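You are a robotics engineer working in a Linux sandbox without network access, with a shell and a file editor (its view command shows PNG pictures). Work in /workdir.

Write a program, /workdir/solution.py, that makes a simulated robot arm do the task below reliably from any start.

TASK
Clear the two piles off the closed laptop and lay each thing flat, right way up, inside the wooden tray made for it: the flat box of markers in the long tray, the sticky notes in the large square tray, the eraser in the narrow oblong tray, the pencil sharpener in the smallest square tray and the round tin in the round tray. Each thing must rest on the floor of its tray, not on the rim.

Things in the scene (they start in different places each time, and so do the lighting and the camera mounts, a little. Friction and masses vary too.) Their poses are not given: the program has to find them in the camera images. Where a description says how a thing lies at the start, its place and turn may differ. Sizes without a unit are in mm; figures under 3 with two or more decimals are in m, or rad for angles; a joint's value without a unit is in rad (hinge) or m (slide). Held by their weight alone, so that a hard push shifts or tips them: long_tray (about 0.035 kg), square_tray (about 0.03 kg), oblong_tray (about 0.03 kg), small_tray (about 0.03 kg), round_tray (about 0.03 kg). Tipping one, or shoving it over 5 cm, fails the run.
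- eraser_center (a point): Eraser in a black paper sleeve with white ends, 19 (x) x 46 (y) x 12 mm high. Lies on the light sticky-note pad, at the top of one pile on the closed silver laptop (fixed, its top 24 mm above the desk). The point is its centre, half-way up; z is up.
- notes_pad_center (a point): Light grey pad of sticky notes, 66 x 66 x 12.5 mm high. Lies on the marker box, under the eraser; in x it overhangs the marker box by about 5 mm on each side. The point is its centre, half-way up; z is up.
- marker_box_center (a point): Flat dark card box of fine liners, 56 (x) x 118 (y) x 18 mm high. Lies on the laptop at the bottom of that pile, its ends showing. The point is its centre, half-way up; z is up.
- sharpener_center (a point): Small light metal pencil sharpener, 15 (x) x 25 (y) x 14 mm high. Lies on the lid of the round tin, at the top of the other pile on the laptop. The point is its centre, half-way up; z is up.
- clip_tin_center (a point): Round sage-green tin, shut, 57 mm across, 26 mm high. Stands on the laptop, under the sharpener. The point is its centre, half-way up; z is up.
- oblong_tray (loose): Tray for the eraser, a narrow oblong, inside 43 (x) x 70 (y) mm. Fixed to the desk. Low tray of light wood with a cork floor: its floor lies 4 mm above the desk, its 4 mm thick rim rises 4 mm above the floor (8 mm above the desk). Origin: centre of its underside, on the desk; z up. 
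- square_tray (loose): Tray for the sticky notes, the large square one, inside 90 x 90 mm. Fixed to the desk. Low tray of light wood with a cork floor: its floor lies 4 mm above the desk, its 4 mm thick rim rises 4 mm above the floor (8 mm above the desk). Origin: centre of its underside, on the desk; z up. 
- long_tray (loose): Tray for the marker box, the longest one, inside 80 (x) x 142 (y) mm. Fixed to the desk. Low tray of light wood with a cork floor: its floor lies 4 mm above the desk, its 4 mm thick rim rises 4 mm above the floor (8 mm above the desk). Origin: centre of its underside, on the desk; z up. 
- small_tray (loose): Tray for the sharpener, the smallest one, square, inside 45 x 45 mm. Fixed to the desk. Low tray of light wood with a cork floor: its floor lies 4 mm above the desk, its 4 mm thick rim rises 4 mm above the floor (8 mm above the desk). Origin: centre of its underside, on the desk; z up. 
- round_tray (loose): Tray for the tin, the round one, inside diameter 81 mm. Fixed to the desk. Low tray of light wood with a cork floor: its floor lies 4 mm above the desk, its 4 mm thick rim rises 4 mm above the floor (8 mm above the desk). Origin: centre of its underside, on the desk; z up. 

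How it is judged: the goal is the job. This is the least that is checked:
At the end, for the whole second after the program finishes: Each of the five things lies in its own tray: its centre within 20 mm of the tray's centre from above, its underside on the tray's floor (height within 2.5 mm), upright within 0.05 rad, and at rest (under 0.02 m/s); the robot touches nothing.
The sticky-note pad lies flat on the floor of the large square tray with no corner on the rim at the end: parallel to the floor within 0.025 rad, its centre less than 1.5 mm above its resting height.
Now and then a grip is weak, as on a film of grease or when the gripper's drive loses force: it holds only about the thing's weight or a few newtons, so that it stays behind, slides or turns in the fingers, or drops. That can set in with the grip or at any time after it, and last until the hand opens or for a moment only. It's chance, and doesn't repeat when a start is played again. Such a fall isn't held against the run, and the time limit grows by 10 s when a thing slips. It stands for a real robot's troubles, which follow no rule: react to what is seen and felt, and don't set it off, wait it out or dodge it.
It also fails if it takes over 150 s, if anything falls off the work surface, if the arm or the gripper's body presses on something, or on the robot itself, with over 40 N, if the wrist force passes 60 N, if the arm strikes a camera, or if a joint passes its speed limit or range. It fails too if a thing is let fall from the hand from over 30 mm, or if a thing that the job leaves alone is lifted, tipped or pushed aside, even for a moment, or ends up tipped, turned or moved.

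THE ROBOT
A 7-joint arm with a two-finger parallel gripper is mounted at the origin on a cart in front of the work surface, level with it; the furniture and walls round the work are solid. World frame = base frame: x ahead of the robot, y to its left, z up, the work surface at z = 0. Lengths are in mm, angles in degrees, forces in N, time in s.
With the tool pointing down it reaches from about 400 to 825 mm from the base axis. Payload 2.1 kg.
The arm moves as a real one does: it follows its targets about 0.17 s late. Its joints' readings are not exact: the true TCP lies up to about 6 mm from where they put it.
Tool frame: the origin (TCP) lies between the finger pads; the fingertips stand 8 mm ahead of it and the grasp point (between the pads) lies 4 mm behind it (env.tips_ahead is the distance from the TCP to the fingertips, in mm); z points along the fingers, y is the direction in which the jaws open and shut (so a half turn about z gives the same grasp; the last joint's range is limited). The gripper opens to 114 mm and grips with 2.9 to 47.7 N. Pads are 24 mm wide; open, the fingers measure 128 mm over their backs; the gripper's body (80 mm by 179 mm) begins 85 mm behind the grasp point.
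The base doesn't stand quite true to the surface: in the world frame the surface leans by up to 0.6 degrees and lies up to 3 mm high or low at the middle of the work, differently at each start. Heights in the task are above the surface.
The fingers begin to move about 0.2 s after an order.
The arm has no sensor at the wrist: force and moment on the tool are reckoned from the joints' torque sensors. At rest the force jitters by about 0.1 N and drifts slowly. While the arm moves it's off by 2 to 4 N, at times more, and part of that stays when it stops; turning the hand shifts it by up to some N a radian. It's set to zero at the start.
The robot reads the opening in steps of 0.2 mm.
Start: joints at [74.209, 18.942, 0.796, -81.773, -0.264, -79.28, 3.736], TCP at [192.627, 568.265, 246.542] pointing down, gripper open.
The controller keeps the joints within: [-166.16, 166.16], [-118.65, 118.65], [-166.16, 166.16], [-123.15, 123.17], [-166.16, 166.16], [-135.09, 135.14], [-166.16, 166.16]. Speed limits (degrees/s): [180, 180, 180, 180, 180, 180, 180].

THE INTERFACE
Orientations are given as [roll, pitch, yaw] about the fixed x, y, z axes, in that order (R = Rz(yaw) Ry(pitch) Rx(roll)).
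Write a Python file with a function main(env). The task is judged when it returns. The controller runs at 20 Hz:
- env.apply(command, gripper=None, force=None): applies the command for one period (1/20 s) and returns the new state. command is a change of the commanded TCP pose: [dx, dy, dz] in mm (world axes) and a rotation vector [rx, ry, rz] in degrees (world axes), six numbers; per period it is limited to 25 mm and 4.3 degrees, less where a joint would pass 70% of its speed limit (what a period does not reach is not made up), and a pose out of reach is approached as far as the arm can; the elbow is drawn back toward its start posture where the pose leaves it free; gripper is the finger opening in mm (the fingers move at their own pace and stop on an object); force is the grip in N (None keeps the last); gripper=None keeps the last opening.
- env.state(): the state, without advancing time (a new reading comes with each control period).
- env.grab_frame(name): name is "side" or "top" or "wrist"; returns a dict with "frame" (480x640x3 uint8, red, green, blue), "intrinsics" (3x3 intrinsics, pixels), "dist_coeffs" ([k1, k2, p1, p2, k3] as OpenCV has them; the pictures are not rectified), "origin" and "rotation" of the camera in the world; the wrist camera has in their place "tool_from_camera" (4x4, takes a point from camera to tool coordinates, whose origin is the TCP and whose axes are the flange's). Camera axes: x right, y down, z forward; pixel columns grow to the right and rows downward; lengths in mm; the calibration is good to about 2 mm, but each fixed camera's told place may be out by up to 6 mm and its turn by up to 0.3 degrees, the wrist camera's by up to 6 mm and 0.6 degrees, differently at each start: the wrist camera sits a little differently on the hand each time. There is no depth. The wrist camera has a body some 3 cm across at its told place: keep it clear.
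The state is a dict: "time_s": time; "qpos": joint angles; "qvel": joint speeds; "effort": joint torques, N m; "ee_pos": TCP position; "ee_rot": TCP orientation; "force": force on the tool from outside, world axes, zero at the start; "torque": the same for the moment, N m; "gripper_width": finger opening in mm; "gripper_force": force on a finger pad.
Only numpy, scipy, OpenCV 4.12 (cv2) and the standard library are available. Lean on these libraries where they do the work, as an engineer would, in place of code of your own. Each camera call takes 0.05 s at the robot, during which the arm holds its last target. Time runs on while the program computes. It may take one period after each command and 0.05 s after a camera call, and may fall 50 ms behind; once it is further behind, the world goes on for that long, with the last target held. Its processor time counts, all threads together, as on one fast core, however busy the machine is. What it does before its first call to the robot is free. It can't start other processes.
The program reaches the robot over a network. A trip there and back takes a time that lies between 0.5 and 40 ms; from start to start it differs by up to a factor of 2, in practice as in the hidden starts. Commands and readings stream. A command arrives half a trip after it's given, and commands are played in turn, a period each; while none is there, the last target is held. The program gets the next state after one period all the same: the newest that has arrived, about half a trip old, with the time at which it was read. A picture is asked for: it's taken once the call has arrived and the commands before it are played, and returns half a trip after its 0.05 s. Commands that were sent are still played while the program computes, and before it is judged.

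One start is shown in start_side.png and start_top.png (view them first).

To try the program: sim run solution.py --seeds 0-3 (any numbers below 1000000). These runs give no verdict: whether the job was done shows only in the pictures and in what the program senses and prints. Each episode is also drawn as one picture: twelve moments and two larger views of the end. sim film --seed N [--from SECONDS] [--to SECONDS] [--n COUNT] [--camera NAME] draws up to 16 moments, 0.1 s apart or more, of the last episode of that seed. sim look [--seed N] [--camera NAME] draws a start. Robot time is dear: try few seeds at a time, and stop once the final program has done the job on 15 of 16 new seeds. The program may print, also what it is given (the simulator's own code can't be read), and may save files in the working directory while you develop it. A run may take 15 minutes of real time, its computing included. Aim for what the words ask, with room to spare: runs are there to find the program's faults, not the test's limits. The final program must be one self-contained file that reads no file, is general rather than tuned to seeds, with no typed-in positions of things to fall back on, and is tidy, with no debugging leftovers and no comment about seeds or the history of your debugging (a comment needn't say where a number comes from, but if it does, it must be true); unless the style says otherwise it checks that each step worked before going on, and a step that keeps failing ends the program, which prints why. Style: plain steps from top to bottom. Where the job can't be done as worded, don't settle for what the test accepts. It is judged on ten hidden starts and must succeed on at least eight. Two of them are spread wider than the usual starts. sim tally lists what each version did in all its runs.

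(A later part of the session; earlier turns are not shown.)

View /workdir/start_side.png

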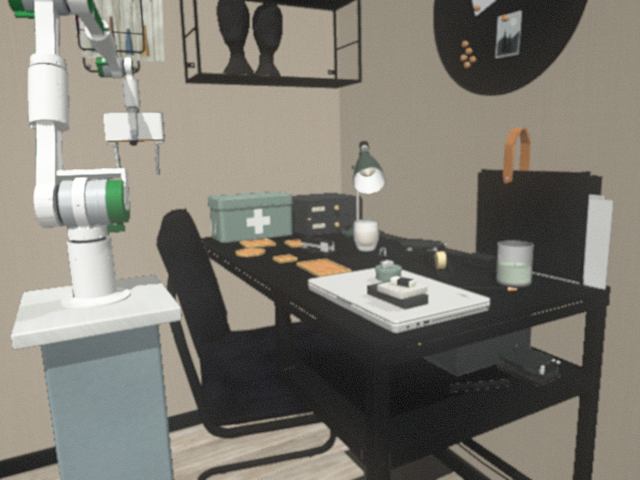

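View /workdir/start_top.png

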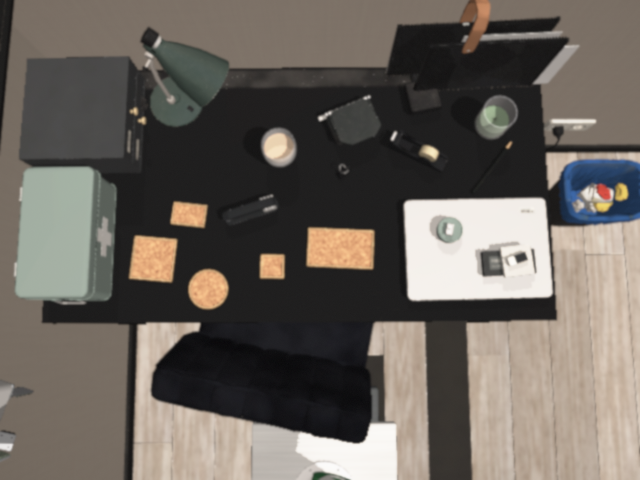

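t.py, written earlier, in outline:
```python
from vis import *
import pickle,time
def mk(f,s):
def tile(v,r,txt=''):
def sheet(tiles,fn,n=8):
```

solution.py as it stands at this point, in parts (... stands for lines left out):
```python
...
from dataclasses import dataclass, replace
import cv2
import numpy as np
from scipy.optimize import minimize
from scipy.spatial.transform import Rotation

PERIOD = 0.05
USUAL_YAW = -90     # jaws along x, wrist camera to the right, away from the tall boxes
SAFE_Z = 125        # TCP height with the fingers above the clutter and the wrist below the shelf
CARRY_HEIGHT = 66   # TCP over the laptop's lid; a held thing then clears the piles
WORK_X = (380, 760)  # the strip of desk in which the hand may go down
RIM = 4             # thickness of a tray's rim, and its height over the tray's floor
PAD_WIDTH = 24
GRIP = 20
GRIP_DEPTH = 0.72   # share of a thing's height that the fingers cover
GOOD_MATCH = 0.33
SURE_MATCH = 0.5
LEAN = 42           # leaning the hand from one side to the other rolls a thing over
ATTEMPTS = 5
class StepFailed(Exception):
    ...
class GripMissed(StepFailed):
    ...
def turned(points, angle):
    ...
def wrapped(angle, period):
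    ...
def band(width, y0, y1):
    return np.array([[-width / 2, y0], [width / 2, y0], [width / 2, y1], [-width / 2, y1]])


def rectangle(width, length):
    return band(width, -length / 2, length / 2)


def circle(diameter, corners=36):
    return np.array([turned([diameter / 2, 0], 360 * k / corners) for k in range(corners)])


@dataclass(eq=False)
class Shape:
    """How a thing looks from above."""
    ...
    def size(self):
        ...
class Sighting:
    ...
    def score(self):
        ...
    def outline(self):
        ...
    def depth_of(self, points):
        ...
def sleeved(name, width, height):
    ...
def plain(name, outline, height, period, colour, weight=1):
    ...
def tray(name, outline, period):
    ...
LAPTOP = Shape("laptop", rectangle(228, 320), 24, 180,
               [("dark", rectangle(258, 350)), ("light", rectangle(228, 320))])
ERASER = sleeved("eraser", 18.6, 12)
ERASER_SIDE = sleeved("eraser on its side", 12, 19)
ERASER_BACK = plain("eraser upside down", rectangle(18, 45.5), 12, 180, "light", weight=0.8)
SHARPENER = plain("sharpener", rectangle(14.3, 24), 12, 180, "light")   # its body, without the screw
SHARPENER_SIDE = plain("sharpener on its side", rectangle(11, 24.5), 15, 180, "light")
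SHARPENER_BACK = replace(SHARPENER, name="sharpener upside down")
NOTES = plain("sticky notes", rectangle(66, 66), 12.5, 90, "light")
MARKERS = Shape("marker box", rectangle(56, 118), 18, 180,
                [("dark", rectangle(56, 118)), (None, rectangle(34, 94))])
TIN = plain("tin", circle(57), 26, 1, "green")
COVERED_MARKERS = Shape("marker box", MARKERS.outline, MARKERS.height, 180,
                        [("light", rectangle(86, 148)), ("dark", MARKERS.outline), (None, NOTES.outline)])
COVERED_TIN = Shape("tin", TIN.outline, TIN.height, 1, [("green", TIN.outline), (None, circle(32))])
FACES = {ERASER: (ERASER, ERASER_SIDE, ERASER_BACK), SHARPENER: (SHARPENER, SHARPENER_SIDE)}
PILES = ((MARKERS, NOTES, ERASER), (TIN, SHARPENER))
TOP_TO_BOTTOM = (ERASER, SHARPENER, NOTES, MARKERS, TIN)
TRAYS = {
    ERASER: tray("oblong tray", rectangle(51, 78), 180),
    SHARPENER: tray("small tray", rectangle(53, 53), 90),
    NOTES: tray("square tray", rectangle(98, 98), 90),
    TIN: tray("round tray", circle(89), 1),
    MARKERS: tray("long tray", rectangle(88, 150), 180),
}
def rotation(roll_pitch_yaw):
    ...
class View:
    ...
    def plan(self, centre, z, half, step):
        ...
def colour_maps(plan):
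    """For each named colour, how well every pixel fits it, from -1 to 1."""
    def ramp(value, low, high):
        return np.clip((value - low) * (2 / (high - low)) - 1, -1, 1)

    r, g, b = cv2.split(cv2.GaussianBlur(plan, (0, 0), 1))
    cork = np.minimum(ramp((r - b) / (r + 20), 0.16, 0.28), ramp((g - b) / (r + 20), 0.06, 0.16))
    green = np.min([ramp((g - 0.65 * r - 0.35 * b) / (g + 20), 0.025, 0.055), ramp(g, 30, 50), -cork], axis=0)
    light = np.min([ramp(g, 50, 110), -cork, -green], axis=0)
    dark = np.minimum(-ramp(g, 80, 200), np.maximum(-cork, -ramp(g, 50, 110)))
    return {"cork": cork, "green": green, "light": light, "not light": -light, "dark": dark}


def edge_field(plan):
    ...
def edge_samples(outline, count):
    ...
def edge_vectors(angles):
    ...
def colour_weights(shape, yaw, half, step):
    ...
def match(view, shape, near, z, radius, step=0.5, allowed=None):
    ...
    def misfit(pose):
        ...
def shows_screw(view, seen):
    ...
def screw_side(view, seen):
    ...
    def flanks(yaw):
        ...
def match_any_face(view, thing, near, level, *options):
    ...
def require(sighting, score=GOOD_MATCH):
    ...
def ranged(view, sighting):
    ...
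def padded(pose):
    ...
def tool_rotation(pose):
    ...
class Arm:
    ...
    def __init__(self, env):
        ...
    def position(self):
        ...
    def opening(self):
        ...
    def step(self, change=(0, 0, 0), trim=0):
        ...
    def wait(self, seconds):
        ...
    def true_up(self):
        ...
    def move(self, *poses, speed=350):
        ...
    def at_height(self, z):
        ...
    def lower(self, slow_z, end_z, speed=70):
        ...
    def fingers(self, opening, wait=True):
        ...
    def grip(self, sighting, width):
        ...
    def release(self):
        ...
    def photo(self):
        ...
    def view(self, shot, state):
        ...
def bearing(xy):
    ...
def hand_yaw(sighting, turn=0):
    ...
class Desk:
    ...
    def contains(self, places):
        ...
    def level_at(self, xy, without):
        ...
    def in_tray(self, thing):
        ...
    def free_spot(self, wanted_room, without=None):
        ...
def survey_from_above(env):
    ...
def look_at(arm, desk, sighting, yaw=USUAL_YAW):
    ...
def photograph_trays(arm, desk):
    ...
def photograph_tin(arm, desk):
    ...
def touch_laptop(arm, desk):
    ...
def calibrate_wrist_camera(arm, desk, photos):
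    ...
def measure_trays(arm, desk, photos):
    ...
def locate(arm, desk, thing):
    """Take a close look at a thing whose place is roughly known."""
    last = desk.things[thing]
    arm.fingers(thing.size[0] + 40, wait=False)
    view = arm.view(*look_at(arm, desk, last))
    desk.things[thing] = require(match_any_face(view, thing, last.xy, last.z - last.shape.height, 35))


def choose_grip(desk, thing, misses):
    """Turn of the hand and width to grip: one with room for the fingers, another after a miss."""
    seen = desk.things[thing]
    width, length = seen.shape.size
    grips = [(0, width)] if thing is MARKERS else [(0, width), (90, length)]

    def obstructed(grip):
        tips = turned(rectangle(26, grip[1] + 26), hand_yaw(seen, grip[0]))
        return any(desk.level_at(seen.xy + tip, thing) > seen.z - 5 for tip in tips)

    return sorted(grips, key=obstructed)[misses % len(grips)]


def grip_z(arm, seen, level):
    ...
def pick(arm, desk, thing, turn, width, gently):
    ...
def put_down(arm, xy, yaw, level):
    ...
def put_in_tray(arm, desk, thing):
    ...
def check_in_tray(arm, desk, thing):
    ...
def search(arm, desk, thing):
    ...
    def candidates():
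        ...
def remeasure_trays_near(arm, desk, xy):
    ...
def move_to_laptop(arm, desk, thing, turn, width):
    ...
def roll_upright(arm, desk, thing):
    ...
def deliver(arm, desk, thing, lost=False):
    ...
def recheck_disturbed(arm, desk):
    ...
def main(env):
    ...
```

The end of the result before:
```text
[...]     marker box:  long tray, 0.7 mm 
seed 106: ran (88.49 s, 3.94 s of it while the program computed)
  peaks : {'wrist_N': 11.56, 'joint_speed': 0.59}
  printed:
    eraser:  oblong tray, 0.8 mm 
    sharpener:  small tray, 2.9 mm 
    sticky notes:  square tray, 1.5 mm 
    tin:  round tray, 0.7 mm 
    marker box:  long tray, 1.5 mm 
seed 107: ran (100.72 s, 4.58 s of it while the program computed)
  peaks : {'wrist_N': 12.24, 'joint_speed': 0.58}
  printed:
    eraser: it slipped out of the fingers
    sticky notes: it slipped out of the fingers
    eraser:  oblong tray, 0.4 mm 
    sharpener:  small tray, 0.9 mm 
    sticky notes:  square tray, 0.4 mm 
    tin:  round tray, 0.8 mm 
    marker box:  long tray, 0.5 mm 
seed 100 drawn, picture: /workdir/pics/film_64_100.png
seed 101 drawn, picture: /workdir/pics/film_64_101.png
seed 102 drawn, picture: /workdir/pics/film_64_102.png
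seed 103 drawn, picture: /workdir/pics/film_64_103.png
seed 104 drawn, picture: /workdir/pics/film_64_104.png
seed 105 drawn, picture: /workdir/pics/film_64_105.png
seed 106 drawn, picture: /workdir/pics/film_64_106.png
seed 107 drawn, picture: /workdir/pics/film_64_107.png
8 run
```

```bash
cd /workdir; python3 - <<'E'
s=open('vis.py').read()
s=s.replace(' "not light": -light,','').replace('''def circle(diameter, corners=36):
    return np.array([turned([diameter / 2, 0], 360 * k / corners) for k in range(corners)])''','''def circle(diameter):
    return np.array([turned([diameter / 2, 0], angle) for angle in range(0, 360, 10)])''')
s=s.replace('# the strip of desk in which the hand may go down','# the strip of desk in which a lost thing is sought')
open('vis.py','w').write(s)
s=open('task.py').read()
a=s.index('    """Take a close look');b=s.index('def choose_grip')
s=s[:a]+'''    """Take a close look at a thing whose place is roughly known, and another if it was well off centre."""
    seen = desk.things[thing]
    arm.fingers(thing.size[0] + 40, wait=False)
    for _ in range(2):
        aim = seen
        seen = match_any_face(arm.view(*look_at(arm, desk, aim)), thing, aim.xy, aim.z - aim.shape.height, 40)
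        if np.linalg.norm(seen.xy - aim.xy) < 20:
            break
    desk.things[thing] = require(seen)


'''+s[b:]
open('task.py','w').write(s)
E
cat vis.py task.py > solution.py
cat > sum.sh <<'E'
sed 's/(forces smoothed.*limit)//' $1 | awk '/drawn|printed:/{next} /seen in the/{printf " %s",$(NF-4);next} {printf "\n%s",$0}'
E
sim run solution.py --seeds 200-207 > d/f2.txt; bash sum.sh d/f2.txt
```

```text

seed 200: ran (88.88 s, 3.82 s of it while the program computed)
  peaks : {'wrist_N': 11.88, 'joint_speed': 0.58} 0.8 0.6 0.5 1.4 0.6
seed 201: ran (94.29 s, 3.97 s of it while the program computed)
  peaks : {'wrist_N': 13.51, 'joint_speed': 0.6} 0.8 1.2 0.6 0.8 0.0
seed 202: ran (92.71 s, 4.34 s of it while the program computed)
  peaks : {'wrist_N': 12.4, 'joint_speed': 0.57} 0.2 1.5 0.7 0.2 1.0
seed 203: ran (88.39 s, 3.88 s of it while the program computed)
  peaks : {'wrist_N': 13.3, 'joint_speed': 0.61} 0.8 1.0 0.8 0.9 0.4
seed 204: ran (86.29 s, 3.98 s of it while the program computed)
  peaks : {'wrist_N': 12.71, 'joint_speed': 0.63} 1.2 0.9 0.7 1.5 1.5
seed 205: ran (90.28 s, 4.0 s of it while the program computed)
  peaks : {'wrist_N': 12.24, 'joint_speed': 0.65} 0.9 1.3 1.9 1.1 0.4
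seed 206: ran (91.82 s, 3.92 s of it while the program computed)
  peaks : {'wrist_N': 11.01, 'joint_speed': 0.61} 0.3 0.7 1.0 0.5 0.3
seed 207: ran (92.71 s, 4.35 s of it while the program computed)
  peaks : {'wrist_N': 12.25, 'joint_speed': 0.59} 1.6 0.8 0.9 0.6 0.6
8 run
```

```bash
cd /workdir; sim run solution.py --seeds 208-215 > d/f3.txt; bash sum.sh d/f3.txt; echo; cp pics/film_*_208.png d/m.png; python3 -c "import cv2;print(cv2.imread('d/m.png').shape)"
```

View /workdir/d/m.png

```text

seed 208: ran (90.37 s, 3.97 s of it while the program computed)
  peaks : {'wrist_N': 11.78, 'joint_speed': 0.59} 0.8 1.7 0.3 0.7 0.3
seed 209: ran (95.26 s, 4.83 s of it while the program computed)
  peaks : {'wrist_N': 11.7, 'joint_speed': 0.63}
    eraser: it slipped out of the fingers 1.4 0.7 0.4 0.5 0.2
seed 210: ran (94.39 s, 4.38 s of it while the program computed)
  peaks : {'wrist_N': 13.1, 'joint_speed': 0.61}
    sticky notes: it slipped out of the fingers 1.1 2.0 0.7 0.7 0.5
seed 211: ran (95.36 s, 4.55 s of it while the program computed)
  peaks : {'wrist_N': 11.19, 'joint_speed': 0.66}
    eraser: it slipped out of the fingers 1.0 1.0 0.5 0.7 0.2
seed 212: ran (87.44 s, 4.03 s of it while the program computed)
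  peaks : {'wrist_N': 9.09, 'joint_speed': 0.59} 1.6 1.0 0.6 0.7 0.6
seed 213: ran (89.45 s, 4.39 s of it while the program computed)
  peaks : {'wrist_N': 13.71, 'joint_speed': 0.63} 0.6 1.8 0.4 0.7 0.7
seed 214: ran (98.57 s, 4.64 s of it while the program computed)
  peaks : {'wrist_N': 9.64, 'joint_speed': 0.56}
    eraser: the grip was weak, so it was set down again 0.8 0.3 1.1 1.6 0.6
seed 215: ran (91.77 s, 4.0 s of it while the program computed)
  peaks : {'wrist_N': 11.53, 'joint_speed': 0.58} 0.4 0.9 0.4 3.7 0.6
8 run
(1125, 1200, 3)
```

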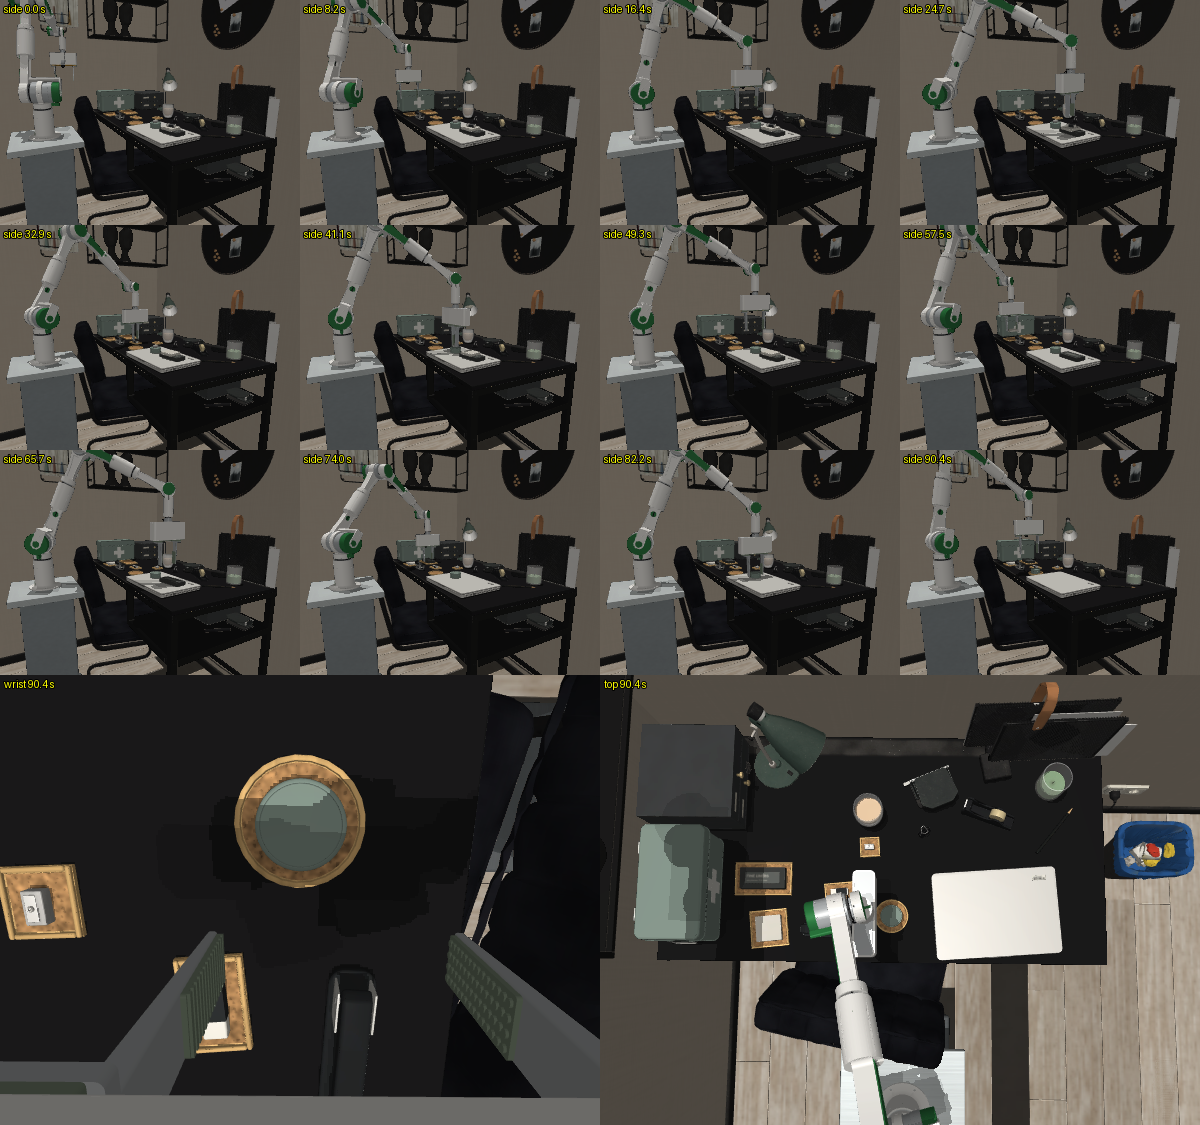

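```bash
cd /workdir; python3 -c "
from t import *;import glob
T=[]
for s in range(200,216):
    im=cv2.imread(glob.glob(f'pics/film_*_{s}.png')[0]);T.append(np.hstack([cv2.resize(im[780:990,700:1120],(600,300),interpolation=2),cv2.resize(im[675:,:600],(400,300),interpolation=3)]))
sheet(T[:8],'d/m1.png',2);sheet(T[8:],'d/m2.png',2)"; sim tally | tail -8; cmp <(cat vis.py task.py) solution.py; grep -n -i "seed\|open(\|pickle" solution.py
```

View /workdir/d/m1.png

View /workdir/d/m2.png

```text
version 8, dev.py: 3 runs, on seeds 5-7; peak wrist force 12 N, highest fall 52 mm, largest shift of a thing to be left alone 2 mm
version 9, dev.py: 2 runs, on seeds 12-13; peak wrist force 12 N, highest fall 4 mm, largest shift of a thing to be left alone 0 mm
version 10, dev.py: 4 runs, on seeds 9-10,13-14; peak wrist force 14 N, highest fall 48 mm, largest shift of a thing to be left alone 0 mm
version 11, dev.py: 3 runs, on seeds 10-12; peak wrist force 13 N, highest fall 61 mm, largest shift of a thing to be left alone 0 mm
version 12, dev.py: 1 runs, on seeds 5; peak wrist force 9 N, highest fall 37 mm, largest shift of a thing to be left alone 0 mm
version 13, sv.py: 20 runs, on seeds 20-39; peak wrist force 0 N, highest fall 0 mm, largest shift of a thing to be left alone 0 mm
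version 14, solution.py: 8 runs, on seeds 100-107; peak wrist force 15 N, highest fall 0 mm, largest shift of a thing to be left alone 0 mm
version 15, solution.py as it stands: 16 runs, on seeds 200-215; peak wrist force 14 N, highest fall 0 mm, largest shift of a thing to be left alone 0 mm
```

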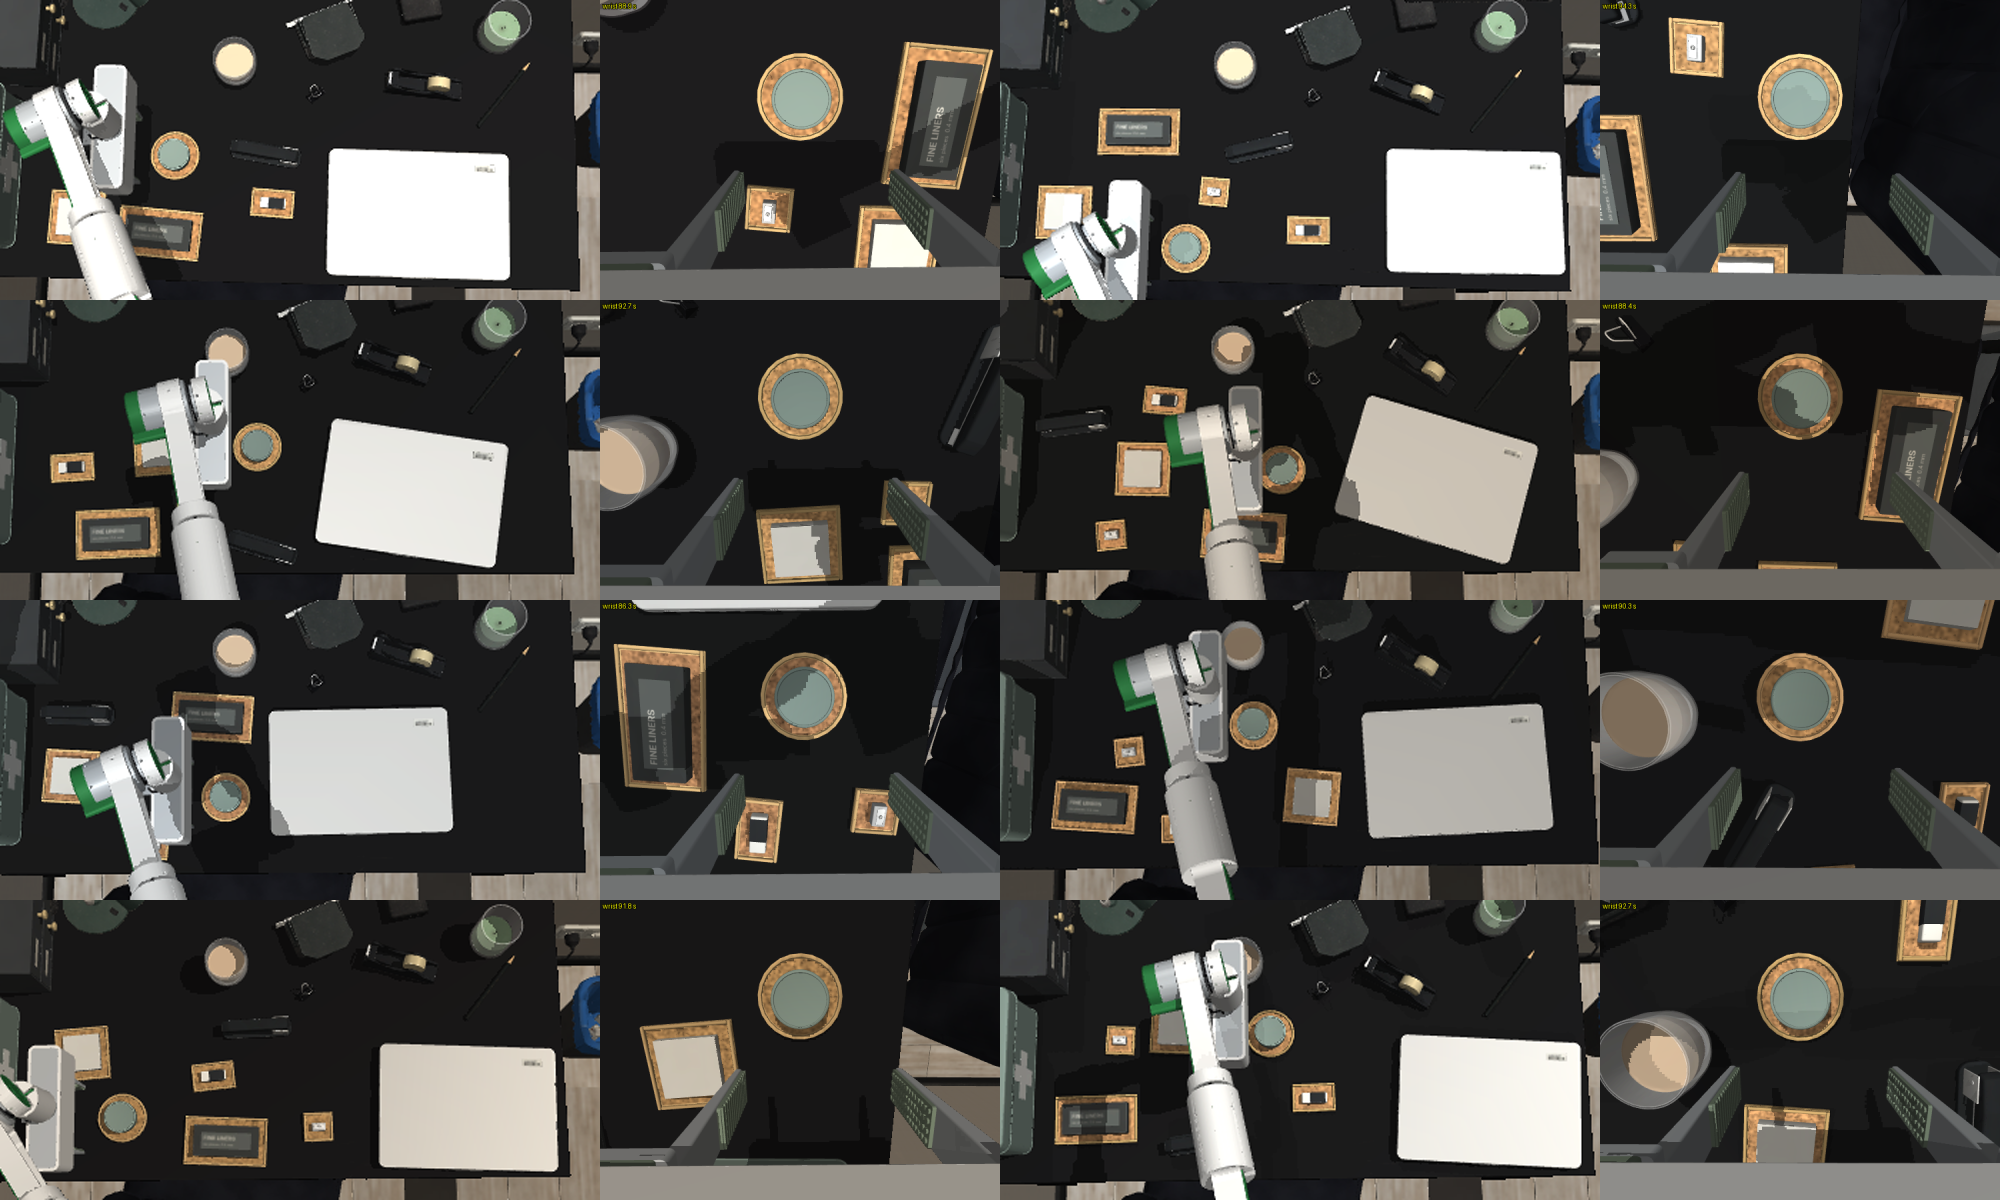

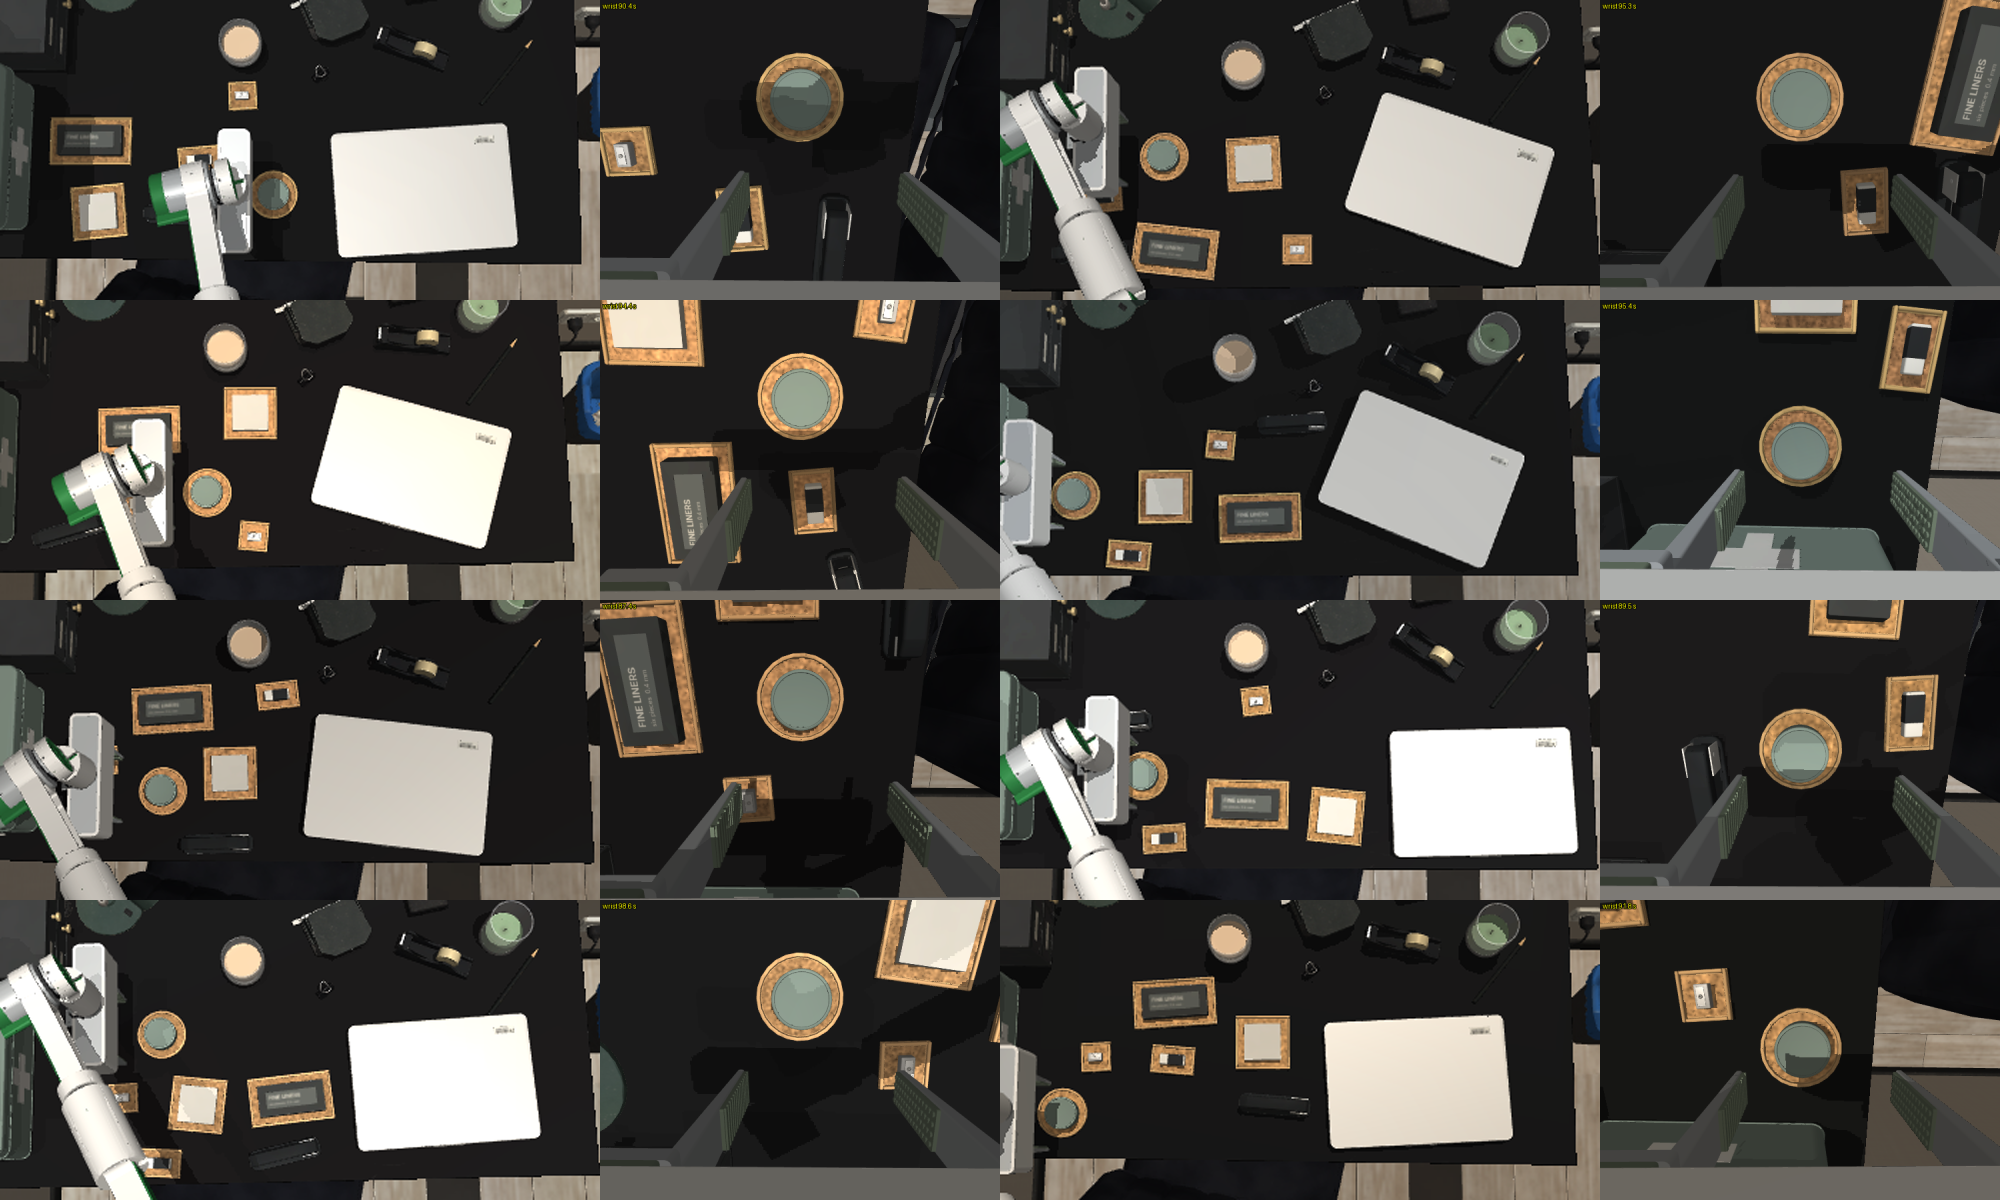

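```bash
cd /workdir; sim tally | head -9
```

```text
versions 1-3: 8 runs
version 4, dev.py: 2 runs, on seeds 2-3; peak wrist force 16 N, highest fall 1 mm, largest shift of a thing to be left alone 0 mm
version 5, dev.py: 8 runs, on seeds 4-11; peak wrist force 14 N, highest fall 0 mm, largest shift of a thing to be left alone 0 mm
version 6, dev.py: 1 runs, on seeds 4; peak wrist force 12 N, highest fall 56 mm, largest shift of a thing to be left alone 0 mm
version 7, dev.py: 4 runs, on seeds 8-11; peak wrist force 15 N, highest fall 56 mm, largest shift of a thing to be left alone 0 mm
version 8, dev.py: 3 runs, on seeds 5-7; peak wrist force 12 N, highest fall 52 mm, largest shift of a thing to be left alone 2 mm
version 9, dev.py: 2 runs, on seeds 12-13; peak wrist force 12 N, highest fall 4 mm, largest shift of a thing to be left alone 0 mm
version 10, dev.py: 4 runs, on seeds 9-10,13-14; peak wrist force 14 N, highest fall 48 mm, largest shift of a thing to be left alone 0 mm
version 11, dev.py: 3 runs, on seeds 10-12; peak wrist force 13 N, highest fall 61 mm, largest shift of a thing to be left alone 0 mm
```

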